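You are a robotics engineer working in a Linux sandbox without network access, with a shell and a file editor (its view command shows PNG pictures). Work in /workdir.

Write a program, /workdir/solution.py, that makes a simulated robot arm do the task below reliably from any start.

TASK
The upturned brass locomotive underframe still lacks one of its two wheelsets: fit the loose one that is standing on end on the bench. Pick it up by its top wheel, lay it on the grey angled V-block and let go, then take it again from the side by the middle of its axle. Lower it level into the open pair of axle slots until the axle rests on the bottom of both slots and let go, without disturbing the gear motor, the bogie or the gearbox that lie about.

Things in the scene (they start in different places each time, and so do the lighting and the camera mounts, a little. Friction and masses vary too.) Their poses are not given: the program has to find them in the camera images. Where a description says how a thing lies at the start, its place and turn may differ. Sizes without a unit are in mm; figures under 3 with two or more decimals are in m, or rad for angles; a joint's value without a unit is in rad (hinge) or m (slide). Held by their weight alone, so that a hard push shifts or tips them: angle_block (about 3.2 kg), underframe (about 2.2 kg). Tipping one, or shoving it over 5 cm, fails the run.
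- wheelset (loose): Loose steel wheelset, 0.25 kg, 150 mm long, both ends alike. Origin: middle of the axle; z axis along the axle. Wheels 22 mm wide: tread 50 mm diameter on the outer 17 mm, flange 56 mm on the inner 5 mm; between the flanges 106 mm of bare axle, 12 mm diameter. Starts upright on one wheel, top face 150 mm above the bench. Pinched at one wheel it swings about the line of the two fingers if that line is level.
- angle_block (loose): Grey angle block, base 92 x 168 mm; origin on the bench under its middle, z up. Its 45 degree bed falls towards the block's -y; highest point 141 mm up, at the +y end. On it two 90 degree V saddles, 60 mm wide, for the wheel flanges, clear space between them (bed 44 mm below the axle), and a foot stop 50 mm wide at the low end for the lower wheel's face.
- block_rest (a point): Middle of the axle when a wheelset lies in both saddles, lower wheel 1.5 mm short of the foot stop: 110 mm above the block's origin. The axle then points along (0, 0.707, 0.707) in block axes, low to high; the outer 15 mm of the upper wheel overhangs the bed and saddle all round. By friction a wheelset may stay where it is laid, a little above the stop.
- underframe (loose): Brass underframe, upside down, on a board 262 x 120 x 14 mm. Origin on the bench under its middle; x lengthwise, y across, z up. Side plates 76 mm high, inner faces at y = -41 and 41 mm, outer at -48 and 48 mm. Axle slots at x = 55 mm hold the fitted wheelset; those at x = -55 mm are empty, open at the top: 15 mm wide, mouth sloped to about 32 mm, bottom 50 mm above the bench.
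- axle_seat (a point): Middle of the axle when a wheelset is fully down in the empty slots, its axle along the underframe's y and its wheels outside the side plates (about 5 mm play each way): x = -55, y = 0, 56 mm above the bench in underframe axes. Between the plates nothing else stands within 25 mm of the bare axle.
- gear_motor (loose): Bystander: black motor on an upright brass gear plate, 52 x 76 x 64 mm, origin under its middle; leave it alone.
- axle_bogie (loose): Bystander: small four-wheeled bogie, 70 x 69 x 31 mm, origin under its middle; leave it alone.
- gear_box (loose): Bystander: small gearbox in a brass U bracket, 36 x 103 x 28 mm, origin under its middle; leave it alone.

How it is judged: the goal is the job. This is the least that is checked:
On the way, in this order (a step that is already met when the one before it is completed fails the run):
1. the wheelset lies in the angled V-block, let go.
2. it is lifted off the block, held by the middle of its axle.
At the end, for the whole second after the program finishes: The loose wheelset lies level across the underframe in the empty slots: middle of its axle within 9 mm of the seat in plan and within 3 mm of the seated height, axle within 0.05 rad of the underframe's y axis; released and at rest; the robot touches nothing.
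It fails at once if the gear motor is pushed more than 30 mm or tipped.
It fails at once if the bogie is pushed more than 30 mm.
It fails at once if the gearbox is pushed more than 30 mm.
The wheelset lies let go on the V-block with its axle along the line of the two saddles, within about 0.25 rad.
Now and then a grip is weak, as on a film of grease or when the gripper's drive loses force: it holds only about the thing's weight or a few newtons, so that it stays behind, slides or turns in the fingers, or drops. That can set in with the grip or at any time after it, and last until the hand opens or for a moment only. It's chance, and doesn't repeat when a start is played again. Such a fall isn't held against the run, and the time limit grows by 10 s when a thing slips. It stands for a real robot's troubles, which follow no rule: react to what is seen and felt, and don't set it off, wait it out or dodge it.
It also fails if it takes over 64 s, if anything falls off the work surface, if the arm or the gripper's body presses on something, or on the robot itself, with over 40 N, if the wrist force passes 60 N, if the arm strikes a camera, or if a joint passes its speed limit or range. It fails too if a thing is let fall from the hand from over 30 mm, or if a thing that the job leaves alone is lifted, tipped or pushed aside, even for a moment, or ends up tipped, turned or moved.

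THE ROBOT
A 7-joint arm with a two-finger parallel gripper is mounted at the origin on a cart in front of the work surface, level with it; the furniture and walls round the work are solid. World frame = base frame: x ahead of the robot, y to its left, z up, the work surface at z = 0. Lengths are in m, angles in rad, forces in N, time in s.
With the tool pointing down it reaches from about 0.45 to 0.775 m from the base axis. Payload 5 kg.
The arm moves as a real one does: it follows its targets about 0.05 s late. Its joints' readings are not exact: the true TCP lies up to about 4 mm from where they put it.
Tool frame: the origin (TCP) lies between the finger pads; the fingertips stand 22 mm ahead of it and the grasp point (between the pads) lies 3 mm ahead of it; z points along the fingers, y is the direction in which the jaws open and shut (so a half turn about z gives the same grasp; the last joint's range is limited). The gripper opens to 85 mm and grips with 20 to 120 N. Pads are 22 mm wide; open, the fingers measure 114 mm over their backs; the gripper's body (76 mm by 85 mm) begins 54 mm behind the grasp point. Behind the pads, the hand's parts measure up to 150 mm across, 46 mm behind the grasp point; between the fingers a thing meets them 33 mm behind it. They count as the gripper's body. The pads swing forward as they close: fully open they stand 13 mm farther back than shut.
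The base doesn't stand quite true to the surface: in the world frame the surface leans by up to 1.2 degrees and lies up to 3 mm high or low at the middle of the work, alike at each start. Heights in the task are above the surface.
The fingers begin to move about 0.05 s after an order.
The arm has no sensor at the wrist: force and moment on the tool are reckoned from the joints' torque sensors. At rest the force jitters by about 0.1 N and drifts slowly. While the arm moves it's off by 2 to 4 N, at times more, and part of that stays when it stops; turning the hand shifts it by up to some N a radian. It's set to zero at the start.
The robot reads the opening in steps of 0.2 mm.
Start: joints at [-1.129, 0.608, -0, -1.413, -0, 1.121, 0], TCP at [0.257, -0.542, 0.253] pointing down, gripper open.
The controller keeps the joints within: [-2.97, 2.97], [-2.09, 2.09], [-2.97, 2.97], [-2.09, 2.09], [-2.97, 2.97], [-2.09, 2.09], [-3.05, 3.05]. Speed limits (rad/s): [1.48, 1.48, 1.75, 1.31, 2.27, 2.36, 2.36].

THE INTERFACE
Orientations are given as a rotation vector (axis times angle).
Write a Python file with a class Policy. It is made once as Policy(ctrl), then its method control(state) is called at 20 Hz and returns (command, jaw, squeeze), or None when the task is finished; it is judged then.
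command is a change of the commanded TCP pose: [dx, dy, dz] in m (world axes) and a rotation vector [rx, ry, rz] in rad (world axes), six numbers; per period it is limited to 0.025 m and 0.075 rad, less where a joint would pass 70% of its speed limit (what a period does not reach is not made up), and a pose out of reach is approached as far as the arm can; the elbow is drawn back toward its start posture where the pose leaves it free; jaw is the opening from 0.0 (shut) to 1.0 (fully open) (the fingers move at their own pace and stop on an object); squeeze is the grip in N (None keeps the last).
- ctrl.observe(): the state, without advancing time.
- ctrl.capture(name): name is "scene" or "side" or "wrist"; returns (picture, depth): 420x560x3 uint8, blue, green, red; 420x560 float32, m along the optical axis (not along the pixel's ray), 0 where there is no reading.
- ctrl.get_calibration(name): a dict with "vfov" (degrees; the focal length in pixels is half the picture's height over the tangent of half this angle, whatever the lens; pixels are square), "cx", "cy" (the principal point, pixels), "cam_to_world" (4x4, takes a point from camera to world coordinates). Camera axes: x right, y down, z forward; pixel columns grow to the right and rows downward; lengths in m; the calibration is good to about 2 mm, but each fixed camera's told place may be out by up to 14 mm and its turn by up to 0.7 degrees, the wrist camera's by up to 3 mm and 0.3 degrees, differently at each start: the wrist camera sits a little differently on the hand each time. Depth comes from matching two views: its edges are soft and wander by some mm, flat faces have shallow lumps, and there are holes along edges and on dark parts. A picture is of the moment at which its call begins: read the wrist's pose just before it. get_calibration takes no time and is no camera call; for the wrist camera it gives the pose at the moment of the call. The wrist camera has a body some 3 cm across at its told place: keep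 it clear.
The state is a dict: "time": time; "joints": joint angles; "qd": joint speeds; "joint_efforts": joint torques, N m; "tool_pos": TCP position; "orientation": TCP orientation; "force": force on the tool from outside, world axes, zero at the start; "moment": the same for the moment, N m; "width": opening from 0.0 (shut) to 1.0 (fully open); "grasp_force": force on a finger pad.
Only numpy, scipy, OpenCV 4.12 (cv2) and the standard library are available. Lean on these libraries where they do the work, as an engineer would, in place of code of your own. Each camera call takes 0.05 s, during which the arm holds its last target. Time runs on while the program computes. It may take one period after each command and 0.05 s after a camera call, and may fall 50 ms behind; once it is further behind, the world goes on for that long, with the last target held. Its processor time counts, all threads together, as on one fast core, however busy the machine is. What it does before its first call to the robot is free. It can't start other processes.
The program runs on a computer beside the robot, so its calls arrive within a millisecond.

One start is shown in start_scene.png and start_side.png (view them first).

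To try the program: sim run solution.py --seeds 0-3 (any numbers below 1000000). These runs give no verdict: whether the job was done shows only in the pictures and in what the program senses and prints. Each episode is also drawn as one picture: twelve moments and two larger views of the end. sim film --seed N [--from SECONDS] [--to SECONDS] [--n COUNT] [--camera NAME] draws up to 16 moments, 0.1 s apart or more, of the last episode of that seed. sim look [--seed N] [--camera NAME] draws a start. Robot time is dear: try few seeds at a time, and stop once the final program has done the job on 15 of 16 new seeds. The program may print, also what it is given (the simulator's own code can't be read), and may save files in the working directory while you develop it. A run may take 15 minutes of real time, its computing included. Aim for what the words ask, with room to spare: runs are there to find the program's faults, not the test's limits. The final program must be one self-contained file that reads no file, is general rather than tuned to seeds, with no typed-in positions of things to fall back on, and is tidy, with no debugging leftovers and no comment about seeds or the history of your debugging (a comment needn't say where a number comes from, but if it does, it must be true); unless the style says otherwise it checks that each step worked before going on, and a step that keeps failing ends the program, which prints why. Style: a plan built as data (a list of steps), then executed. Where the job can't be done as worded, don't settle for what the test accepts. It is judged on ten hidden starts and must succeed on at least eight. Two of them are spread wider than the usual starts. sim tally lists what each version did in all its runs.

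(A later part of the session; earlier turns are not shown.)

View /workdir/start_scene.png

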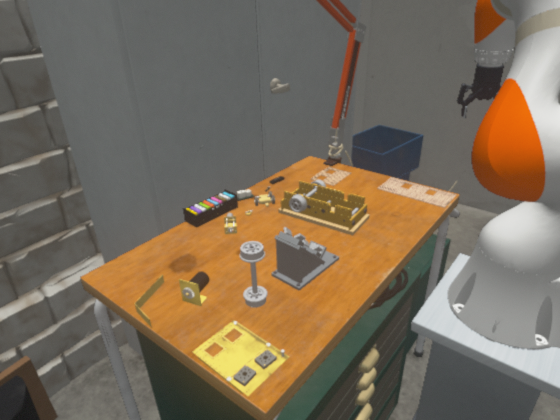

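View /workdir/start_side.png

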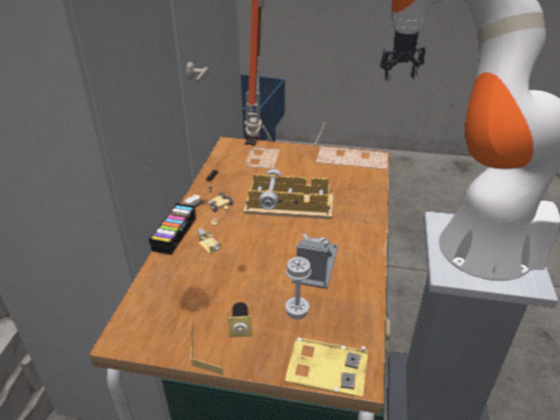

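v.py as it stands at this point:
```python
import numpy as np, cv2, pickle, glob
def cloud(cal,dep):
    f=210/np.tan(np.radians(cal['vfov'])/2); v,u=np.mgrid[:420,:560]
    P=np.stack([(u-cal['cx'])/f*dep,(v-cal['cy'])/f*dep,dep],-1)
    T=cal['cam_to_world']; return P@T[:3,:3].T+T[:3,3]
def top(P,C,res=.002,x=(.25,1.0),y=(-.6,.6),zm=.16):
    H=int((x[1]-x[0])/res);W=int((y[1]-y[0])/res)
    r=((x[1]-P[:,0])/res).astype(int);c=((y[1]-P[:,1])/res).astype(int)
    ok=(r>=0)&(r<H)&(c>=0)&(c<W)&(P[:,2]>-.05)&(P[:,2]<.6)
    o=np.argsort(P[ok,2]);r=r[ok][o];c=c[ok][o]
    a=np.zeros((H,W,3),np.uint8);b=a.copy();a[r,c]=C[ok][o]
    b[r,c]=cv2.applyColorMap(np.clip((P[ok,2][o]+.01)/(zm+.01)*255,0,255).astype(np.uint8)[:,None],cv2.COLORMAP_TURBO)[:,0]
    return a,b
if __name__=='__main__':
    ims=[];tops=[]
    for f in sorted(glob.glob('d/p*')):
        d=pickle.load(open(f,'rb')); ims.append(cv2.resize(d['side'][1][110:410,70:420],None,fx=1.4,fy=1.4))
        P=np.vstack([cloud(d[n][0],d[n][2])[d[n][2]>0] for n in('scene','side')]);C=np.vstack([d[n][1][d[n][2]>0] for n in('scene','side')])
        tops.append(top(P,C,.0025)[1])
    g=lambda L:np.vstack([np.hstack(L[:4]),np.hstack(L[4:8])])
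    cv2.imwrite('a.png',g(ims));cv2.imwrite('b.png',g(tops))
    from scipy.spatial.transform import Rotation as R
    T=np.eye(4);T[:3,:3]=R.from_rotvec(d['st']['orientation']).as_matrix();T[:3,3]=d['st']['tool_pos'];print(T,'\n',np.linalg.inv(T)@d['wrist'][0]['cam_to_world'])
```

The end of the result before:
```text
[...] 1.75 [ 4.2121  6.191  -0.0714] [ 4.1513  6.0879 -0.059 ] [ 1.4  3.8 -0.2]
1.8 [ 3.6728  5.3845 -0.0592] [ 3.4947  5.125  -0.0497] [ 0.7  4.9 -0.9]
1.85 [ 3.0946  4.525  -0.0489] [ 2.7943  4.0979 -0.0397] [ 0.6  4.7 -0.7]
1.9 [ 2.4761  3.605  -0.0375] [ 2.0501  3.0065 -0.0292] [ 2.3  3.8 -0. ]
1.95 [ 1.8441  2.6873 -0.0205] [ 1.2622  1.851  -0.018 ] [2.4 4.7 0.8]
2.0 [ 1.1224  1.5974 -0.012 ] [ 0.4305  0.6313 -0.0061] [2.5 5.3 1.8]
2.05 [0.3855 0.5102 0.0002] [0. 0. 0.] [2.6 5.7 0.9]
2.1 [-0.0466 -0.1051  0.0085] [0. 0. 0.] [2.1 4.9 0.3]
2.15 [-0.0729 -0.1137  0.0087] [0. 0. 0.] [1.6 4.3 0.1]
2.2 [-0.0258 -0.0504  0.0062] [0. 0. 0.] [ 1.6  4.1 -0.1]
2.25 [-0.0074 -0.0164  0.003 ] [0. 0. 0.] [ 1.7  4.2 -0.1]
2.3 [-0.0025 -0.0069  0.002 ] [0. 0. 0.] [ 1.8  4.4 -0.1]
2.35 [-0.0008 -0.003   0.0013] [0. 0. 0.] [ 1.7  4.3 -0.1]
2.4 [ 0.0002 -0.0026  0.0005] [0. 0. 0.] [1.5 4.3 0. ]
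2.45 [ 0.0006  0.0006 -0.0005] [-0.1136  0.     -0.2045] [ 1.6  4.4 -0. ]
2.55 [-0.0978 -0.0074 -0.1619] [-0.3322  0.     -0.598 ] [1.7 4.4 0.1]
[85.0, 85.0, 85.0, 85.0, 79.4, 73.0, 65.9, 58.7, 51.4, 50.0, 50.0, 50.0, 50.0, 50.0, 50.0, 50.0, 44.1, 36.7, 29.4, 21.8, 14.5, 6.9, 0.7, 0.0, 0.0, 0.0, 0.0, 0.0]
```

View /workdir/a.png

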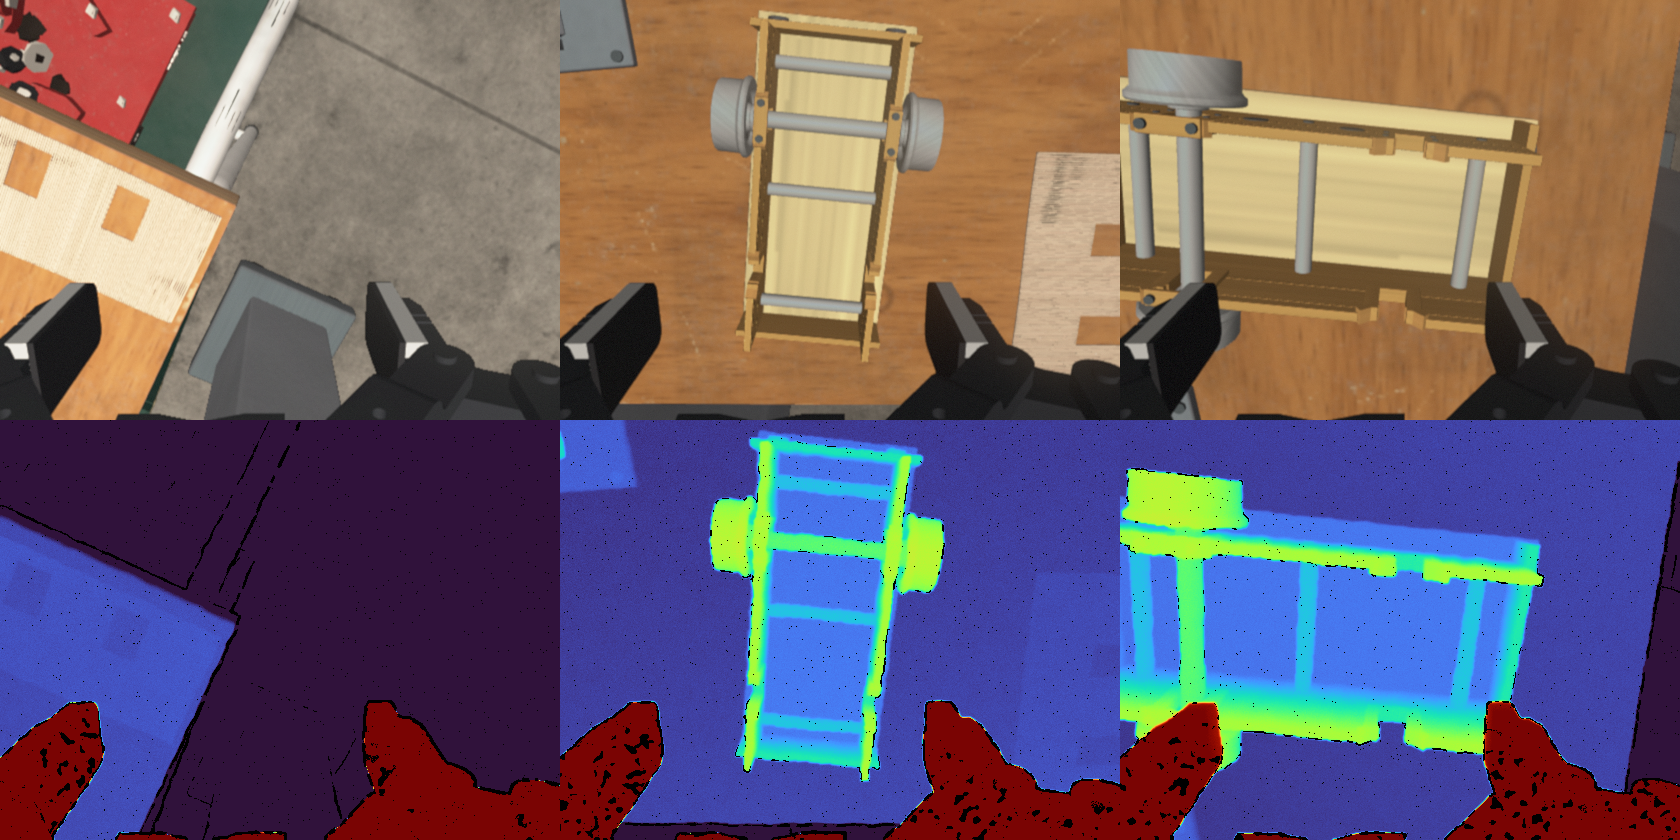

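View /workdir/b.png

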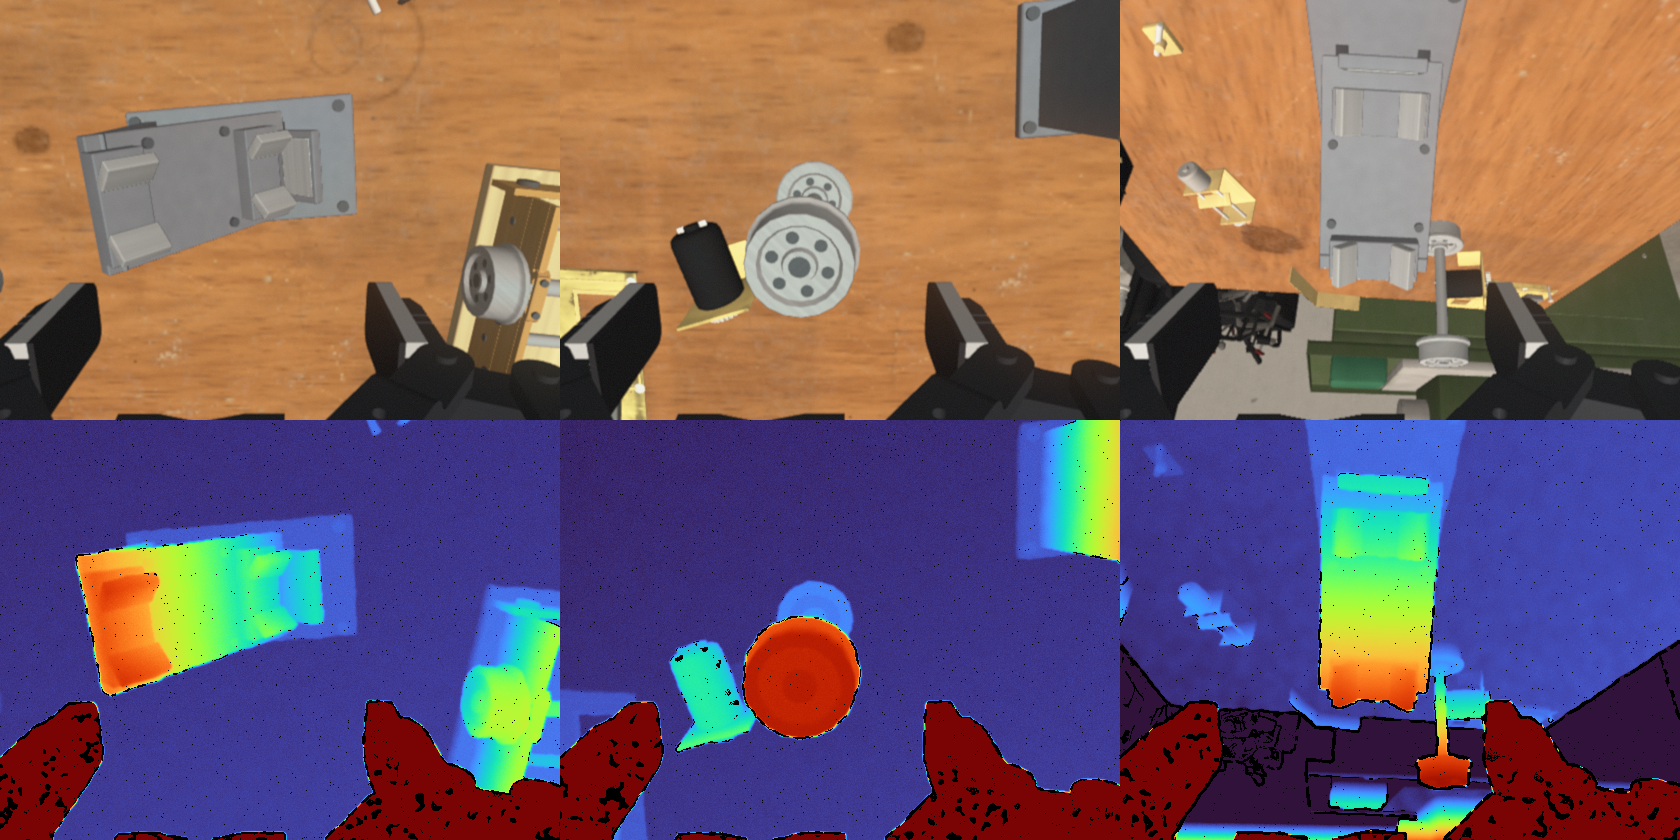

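```bash
cd /workdir; cat > v3.py <<'E'
from v import *
from scipy.spatial.transform import Rotation as R
np.set_printoptions(precision=4,suppress=True,linewidth=150)
def plane(P):
    m=np.abs(P[:,2])<.02
    for t in(.008,.004,.002,.0015,.0015):
        A=np.c_[P[m,:2],np.ones(m.sum())];c=np.linalg.lstsq(A,P[m,2],rcond=None)[0];r=P[:,2]-P[:,:2]@c[:2]-c[2];m=abs(r)<t
    print('plane',c,c@[.55,0,1],r[m].std());return c
def level(P):
    c=plane(P);n=np.r_[-c[:2],1];n/=np.linalg.norm(n);r=R.align_vectors([[0,0,1]],[n])[0];return r.apply(P-[0,0,c[2]])
def scat(a,b,col,xr,yr,s=4):
    im=np.full((int((yr[1]-yr[0])*s),int((xr[1]-xr[0])*s),3),255,np.uint8)
    u=((a-xr[0])*s).astype(int);v=((yr[1]-b)*s).astype(int);ok=(u>=0)&(v>=0)&(u<im.shape[1]-1)&(v<im.shape[0]-1)
    C=cv2.applyColorMap(np.clip(col*255,0,255).astype(np.uint8)[:,None],cv2.COLORMAP_TURBO)[:,0]
    for i in(0,1):
      for j in(0,1): im[v[ok]+i,u[ok]+j]=C[ok]
    o=im.copy()
    for x in range(xr[0],xr[1],10):
        cv2.line(o,((x-xr[0])*s,0),((x-xr[0])*s,9999),(0,0,0));
    for y in range(yr[0],yr[1],10): cv2.line(o,(0,(yr[1]-y)*s),(9999,(yr[1]-y)*s),(0,0,0))
    im=cv2.addWeighted(im,.8,o,.2,0)
    for x in range(xr[0],xr[1],10):cv2.putText(im,str(x),((x-xr[0])*s,10),0,.35,(0,0,0))
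    for y in range(yr[0],yr[1],10):cv2.putText(im,str(y),(0,(yr[1]-y)*s),0,.35,(0,0,0))
    return im
if __name__=='__main__':
  out,log=pickle.load(open('d/w.pkl','rb'))
  L=[level(cloud(o[1],o[3])[o[3]>0]) for o in out[1:6]]
  rows=[]
  for P in (L[2],L[4]):
    P=P[(np.hypot(P[:,0]-.625,P[:,1]-.02)<.115)&(P[:,2]>.004)&(P[:,2]<.15)]
    from scipy.spatial import cKDTree
    P=P[cKDTree(P).query(P,12)[0][:,-1]<.003]
    c,sz,an=cv2.minAreaRect((P[:,:2]*1000).astype(np.float32));print(c,sz,an)
    an=(an+45)%90-45
    Q=R.from_euler('z',-an,degrees=True).apply(P*1000-[*c,0]);B=R.from_euler('x',-45,degrees=True).apply(Q-[0,0,110])
    m=B[:,2]>-50
    rows.append(np.hstack([scat(B[:,1],B[:,0],(B[:,2]+50)/45,(-110,90),(-50,50)),scat(B[:,1],B[:,2],abs(B[:,0])/40,(-110,90),(-90,10)),scat(B[m,0],B[m,2],(B[m,1]+90)/160,(-50,50),(-90,10))]))
    print('base h',np.median(Q[(Q[:,1]<-60),2]))
  rows.append(np.hstack([scat(Q[:,1],Q[:,2],abs(Q[:,0])/46,(-120,130),(0,150)),scat(Q[:,1],Q[:,0],Q[:,2]/140,(-120,130),(-70,80))]))
  cv2.imwrite('a.png',np.vstack(rows))
  rows=[]
  for i,P in enumerate(L[:2]):
    P=P[(np.hypot(P[:,0]-.49,(P[:,1]+.2)*1.5)<.18)&(P[:,2]>.006)&(P[:,2]<.1)]
    if i==0:
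        c,sz,an=cv2.minAreaRect((P[(P[:,2]>.013)&(P[:,2]<.015)&(cKDTree(P).query(P,12)[0][:,-1]<.0022),:2]*1000).astype(np.float32));print(c,sz,an);an=(an+45)%90-45
    Q=R.from_euler('z',-an,degrees=True).apply(P*1000-[*c,0]);Q=Q[np.argsort(Q[:,2])]
    rows.append(np.vstack([scat(Q[:,0],Q[:,1],Q[:,2]/90,(-140,140),(-90,90)),scat(Q[:,0],Q[:,2],(Q[:,1]+80)/160,(-140,140),(0,100)),scat(Q[:,1],Q[:,2],(Q[:,0]+130)/260,(-140,140),(0,100))]))
  cv2.imwrite('b.png',np.hstack(rows))
  rows=[]
  for st,cal,im,dep in out[5:8]:
    P=R.from_rotvec(st['orientation']).inv().apply(cloud(cal,dep)[dep>0]-st['tool_pos'])*1000;P=P[P[:,2]<35]
    rows.append(np.vstack([scat(P[:,1],P[:,2],(P[:,0]+20)/40,(-70,70),(-60,40)),scat(P[:,1],P[:,0],(P[:,2]+30)/60,(-70,70),(-30,40)),scat(P[:,0],P[:,2],(P[:,1]+60)/120,(-70,70),(-60,40))]))
  cv2.imwrite('c.png',np.hstack(rows))
E
python3 v3.py
```

View /workdir/a.png

View /workdir/b.png

View /workdir/c.png

```text
plane [-0.0119 -0.0056  0.0052] -0.0013328143283545136 0.0007109580382541961
plane [-0.0084 -0.0026  0.0039] -0.0007118719633328182 0.0006326635853654068
plane [-0.0116 -0.0045  0.0052] -0.0011834039467769272 0.0006593487132667563
plane [-0.0122 -0.0058  0.0048] -0.001954124770358507 0.0006527388348336827
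plane [-0.0131 -0.0024  0.0089] 0.0017047220142547915 0.0006065276347853956
(609.9432373046875, 32.40776062011719) (92.30901336669922, 168.16090393066406) 4.427588939666748
base h 10.05178159227237
(614.1357421875, 30.883525848388672) (92.4951400756836, 140.0334930419922) 5.194307327270508
base h 10.071082157700086
(482.2149658203125, -201.42852783203125) (117.44241333007812, 247.17416381835938) 84.19024658203125
```

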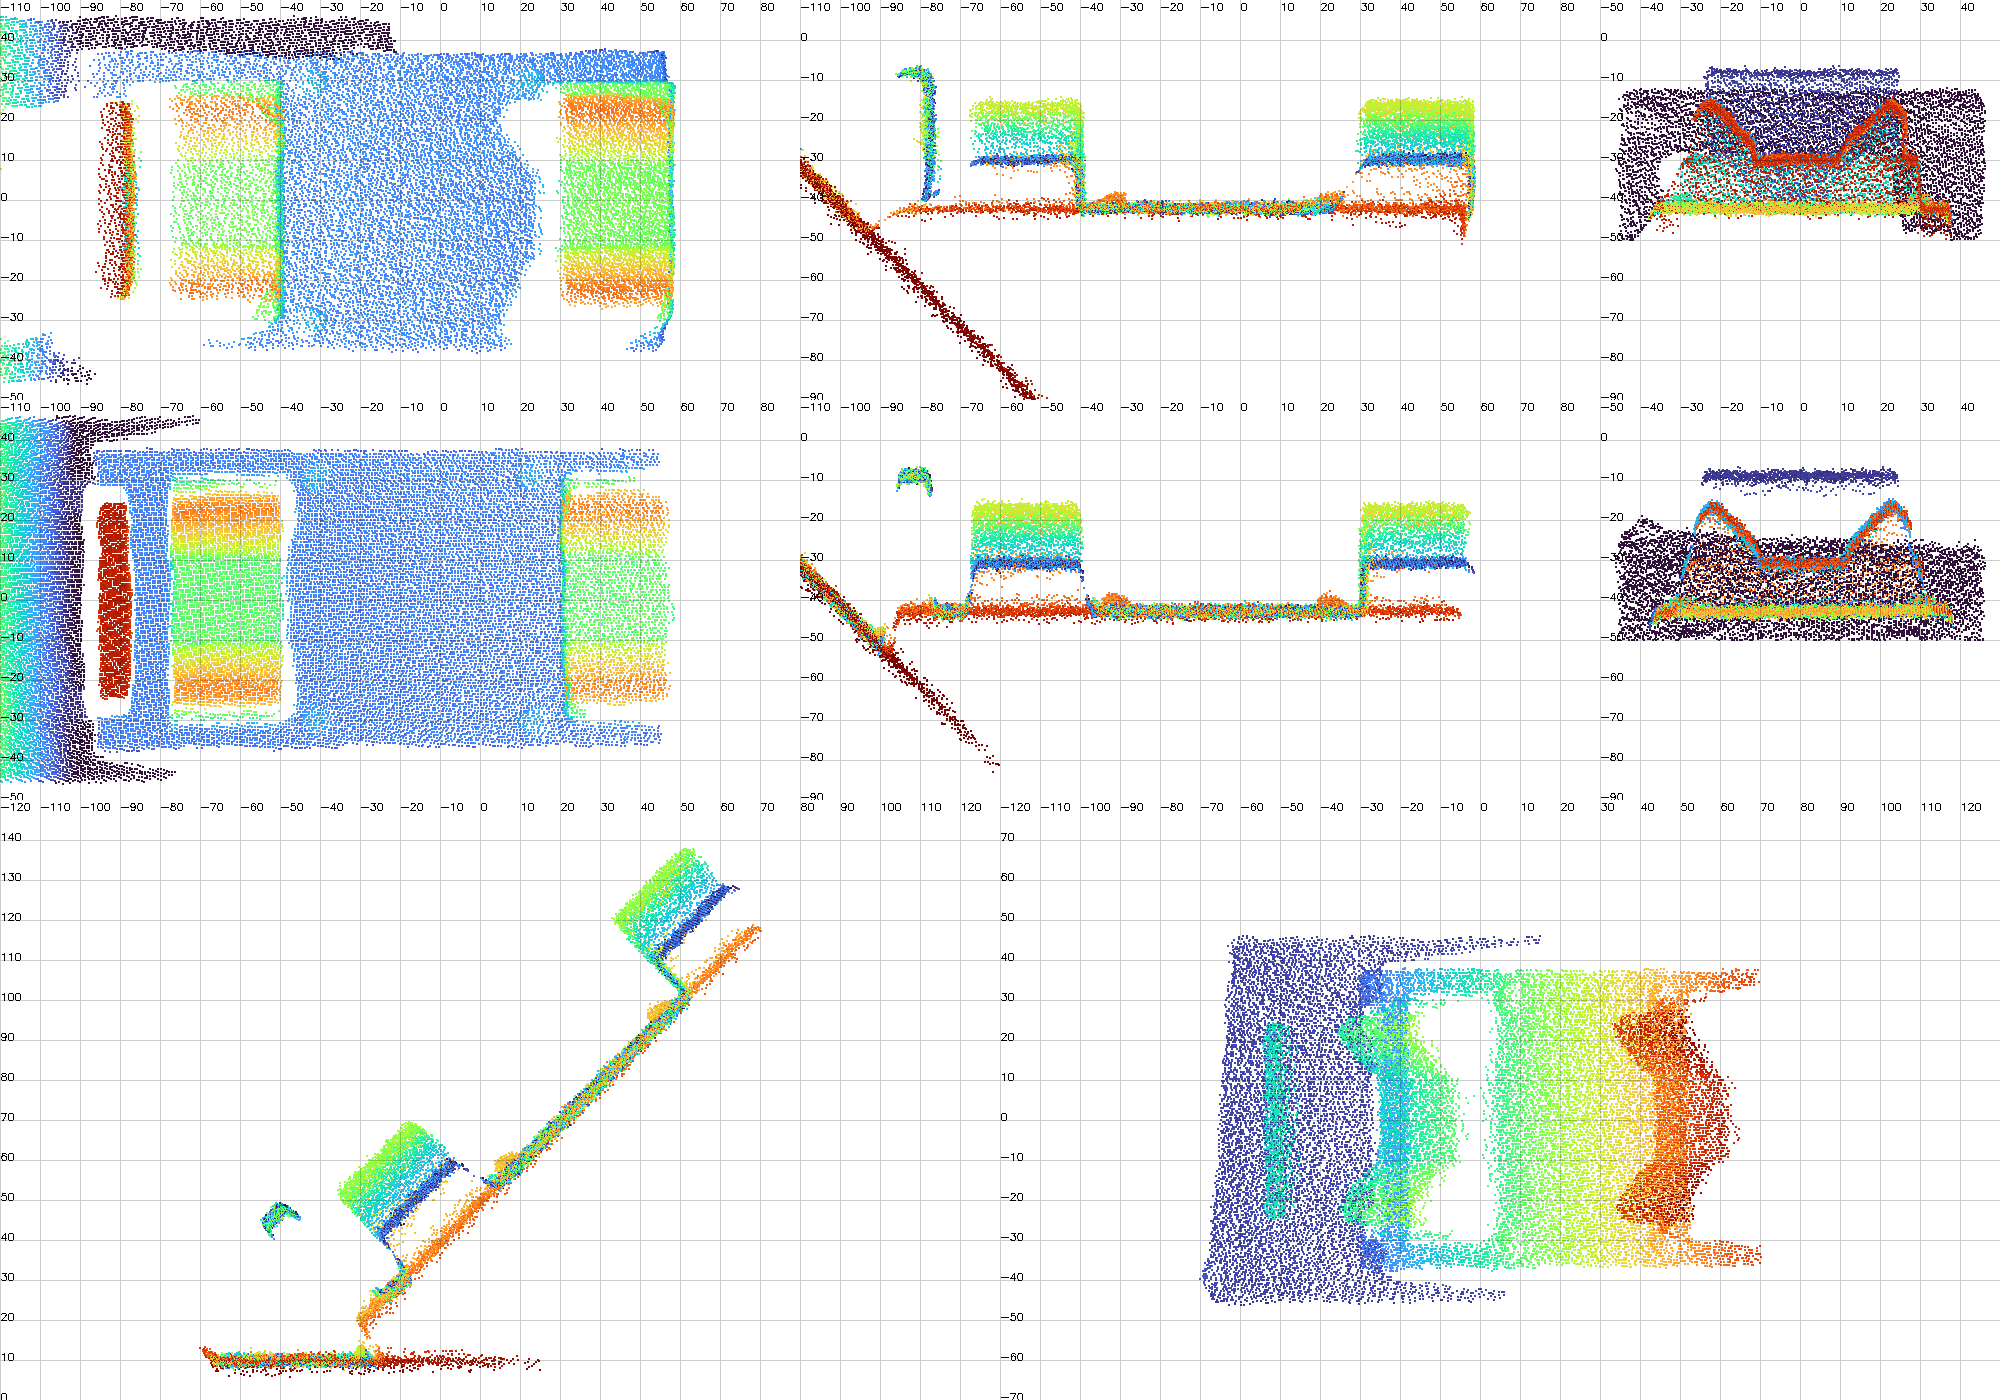

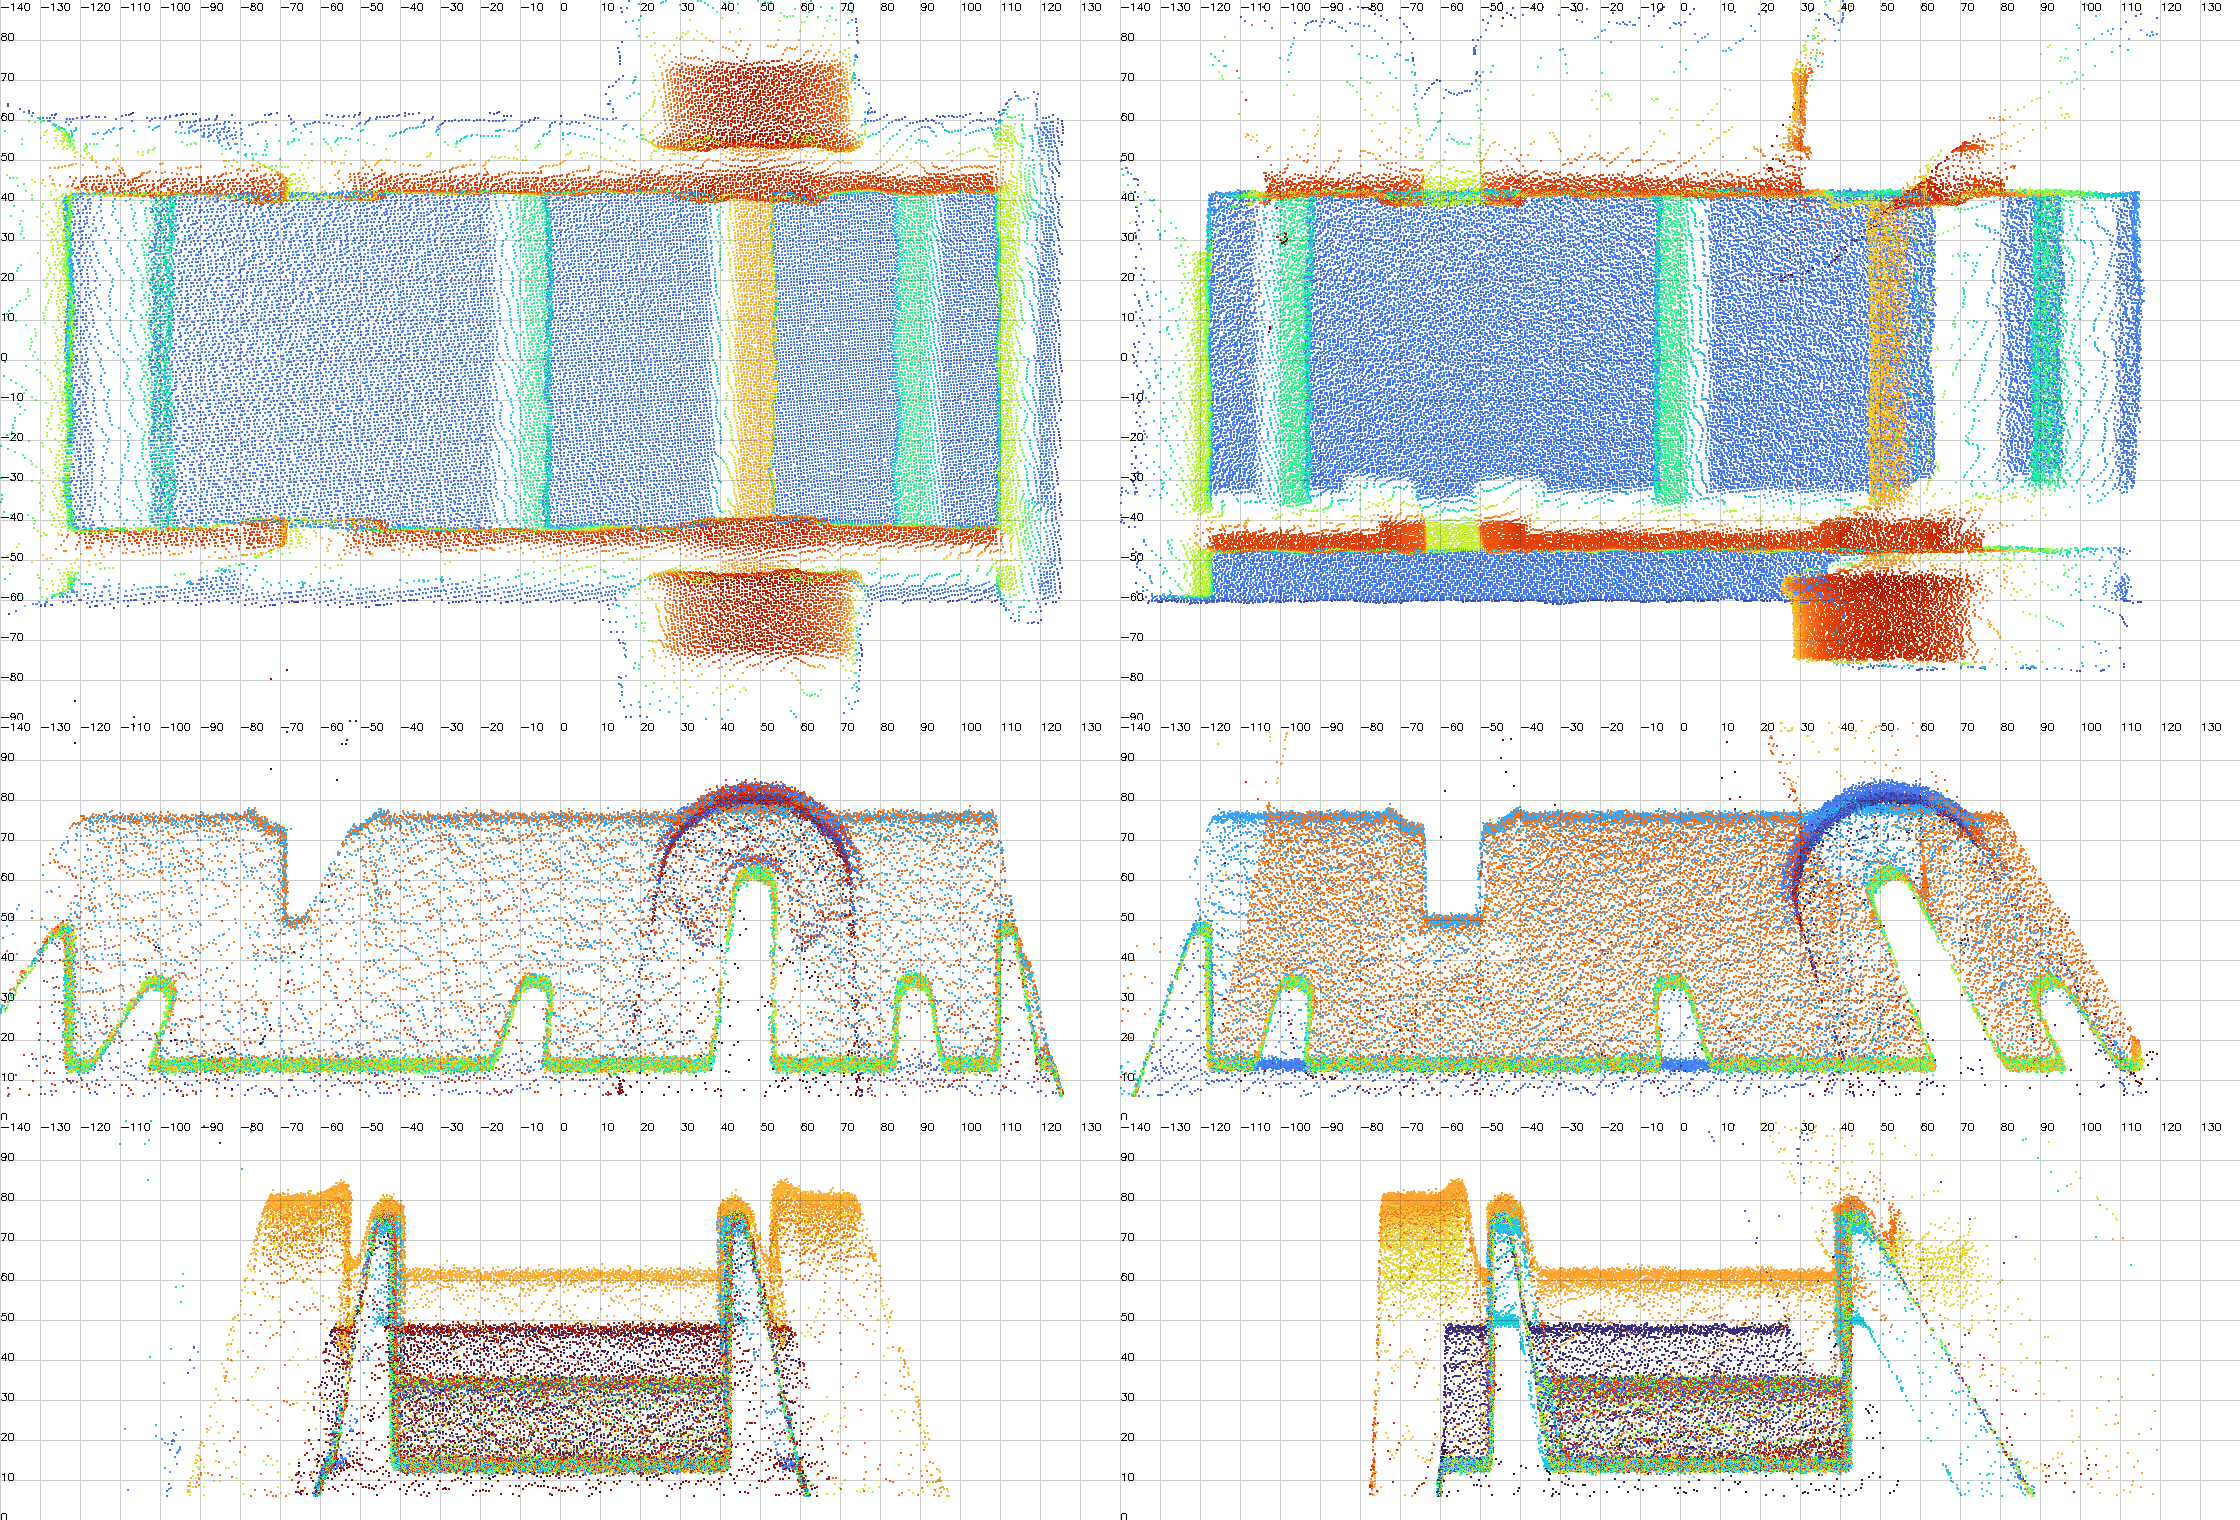

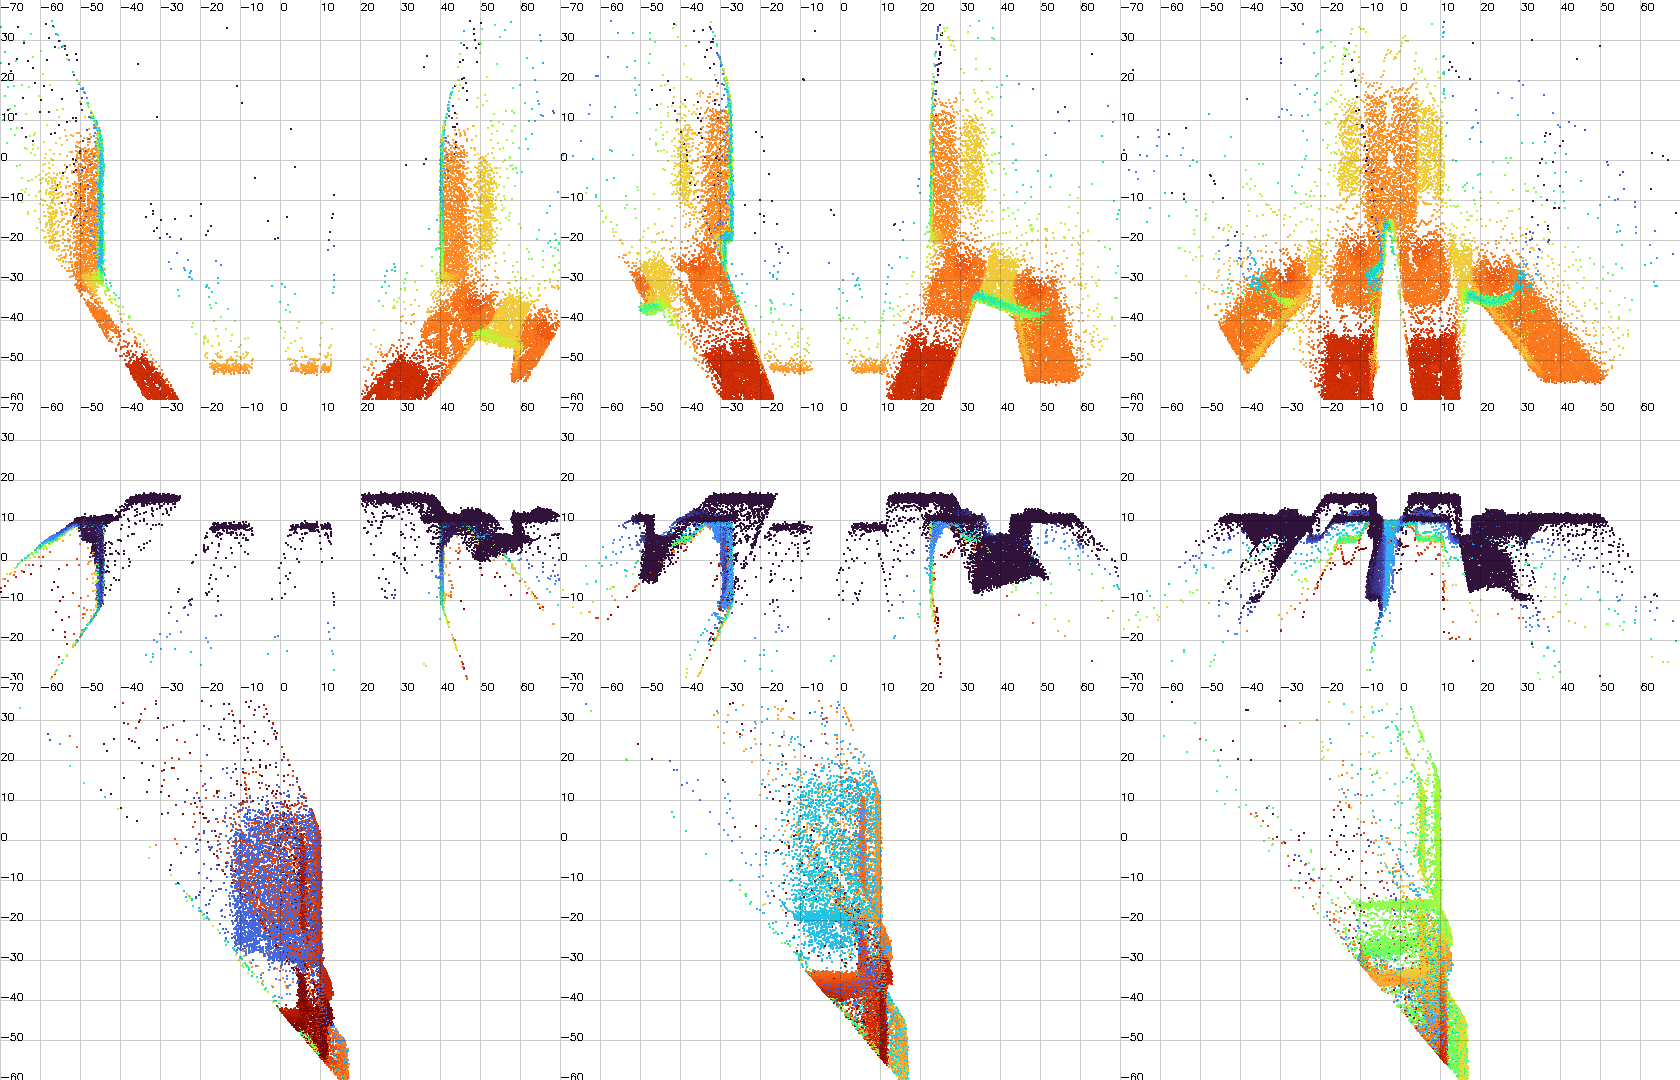

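```bash
cd /workdir; cat > v4.py <<'E'
from v3 import *
rows=[];ims=[]
for f in sorted(glob.glob('d/p*')):
    d=pickle.load(open(f,'rb'));st=d['st'];cal,im,dep=d['wrist']
    P=R.from_rotvec(st['orientation']).inv().apply(cloud(cal,dep)[dep>0]-st['tool_pos'])*1000;P=P[P[:,2]<35]
    x,y,z=P.T
    m=(abs(x)<5)&(z>-24)&(z<0)&(abs(abs(y)-42.5)<6)
    yl,yr=np.median(y[m&(y<0)]),np.median(y[m&(y>0)]);y=y-(yl+yr)/2
    m=(abs(abs(y)-46)<2)&(z>-24)&(z<-2)&(x>5);xl,xr=np.median(x[m&(y<0)]),np.median(x[m&(y>0)]);x=x-((xl+xr)/2-11)
    m=(abs(y)<15)&(z<-45);zp=np.median(z[m])
    m=(y>54)&(y<60)&(x<6)&(x>1)&(z<-38)&(z>-50);zf=np.median(z[m])
    g=im.max(2)<60
    m=(abs(abs(y)-46)<2)&(abs(x-11)<1)&(z>-15);zt=np.percentile(z[m],95)
    m=(abs(x-16.5)<1.5)&(z>-58)&(z<-52);zk=np.median((z-abs(y))[m])
    rows.append([(yl+yr)/2,yr-yl,xl,xr,zp,zf,zt,zk]);ims.append(scat(y,z,(x+20)/40,(-70,70),(-70,20),3))
rows=np.array(rows);print(rows.round(2),rows.mean(0))
E
python3 v4.py
```

```text
[[ -2.44  85.39   9.44   9.47 -51.77 -44.51   2.31 -86.95]
 [ -0.23  85.3   10.92  10.82 -53.17 -45.31   1.15 -87.64]
 [ -0.01  85.34   8.63   8.46 -50.73 -43.87   2.83 -87.64]
 [  0.65  85.44   8.94   9.12 -49.37 -44.78   1.86 -87.59]
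 [ -0.36  85.49  11.14  11.34 -52.81 -42.03   4.45 -86.41]
 [  0.39  85.14  12.91  12.78 -54.79 -43.43   3.08 -86.98]
 [  0.6   85.49  10.56  10.58 -52.98 -46.26   0.33 -87.91]
 [ -1.23  85.53  10.39  10.63 -52.77 -44.85   2.34 -87.27]] [ -0.3266  85.3905  10.3656  10.3989 -52.2984 -44.3777   2.2925 -87.2973]
```

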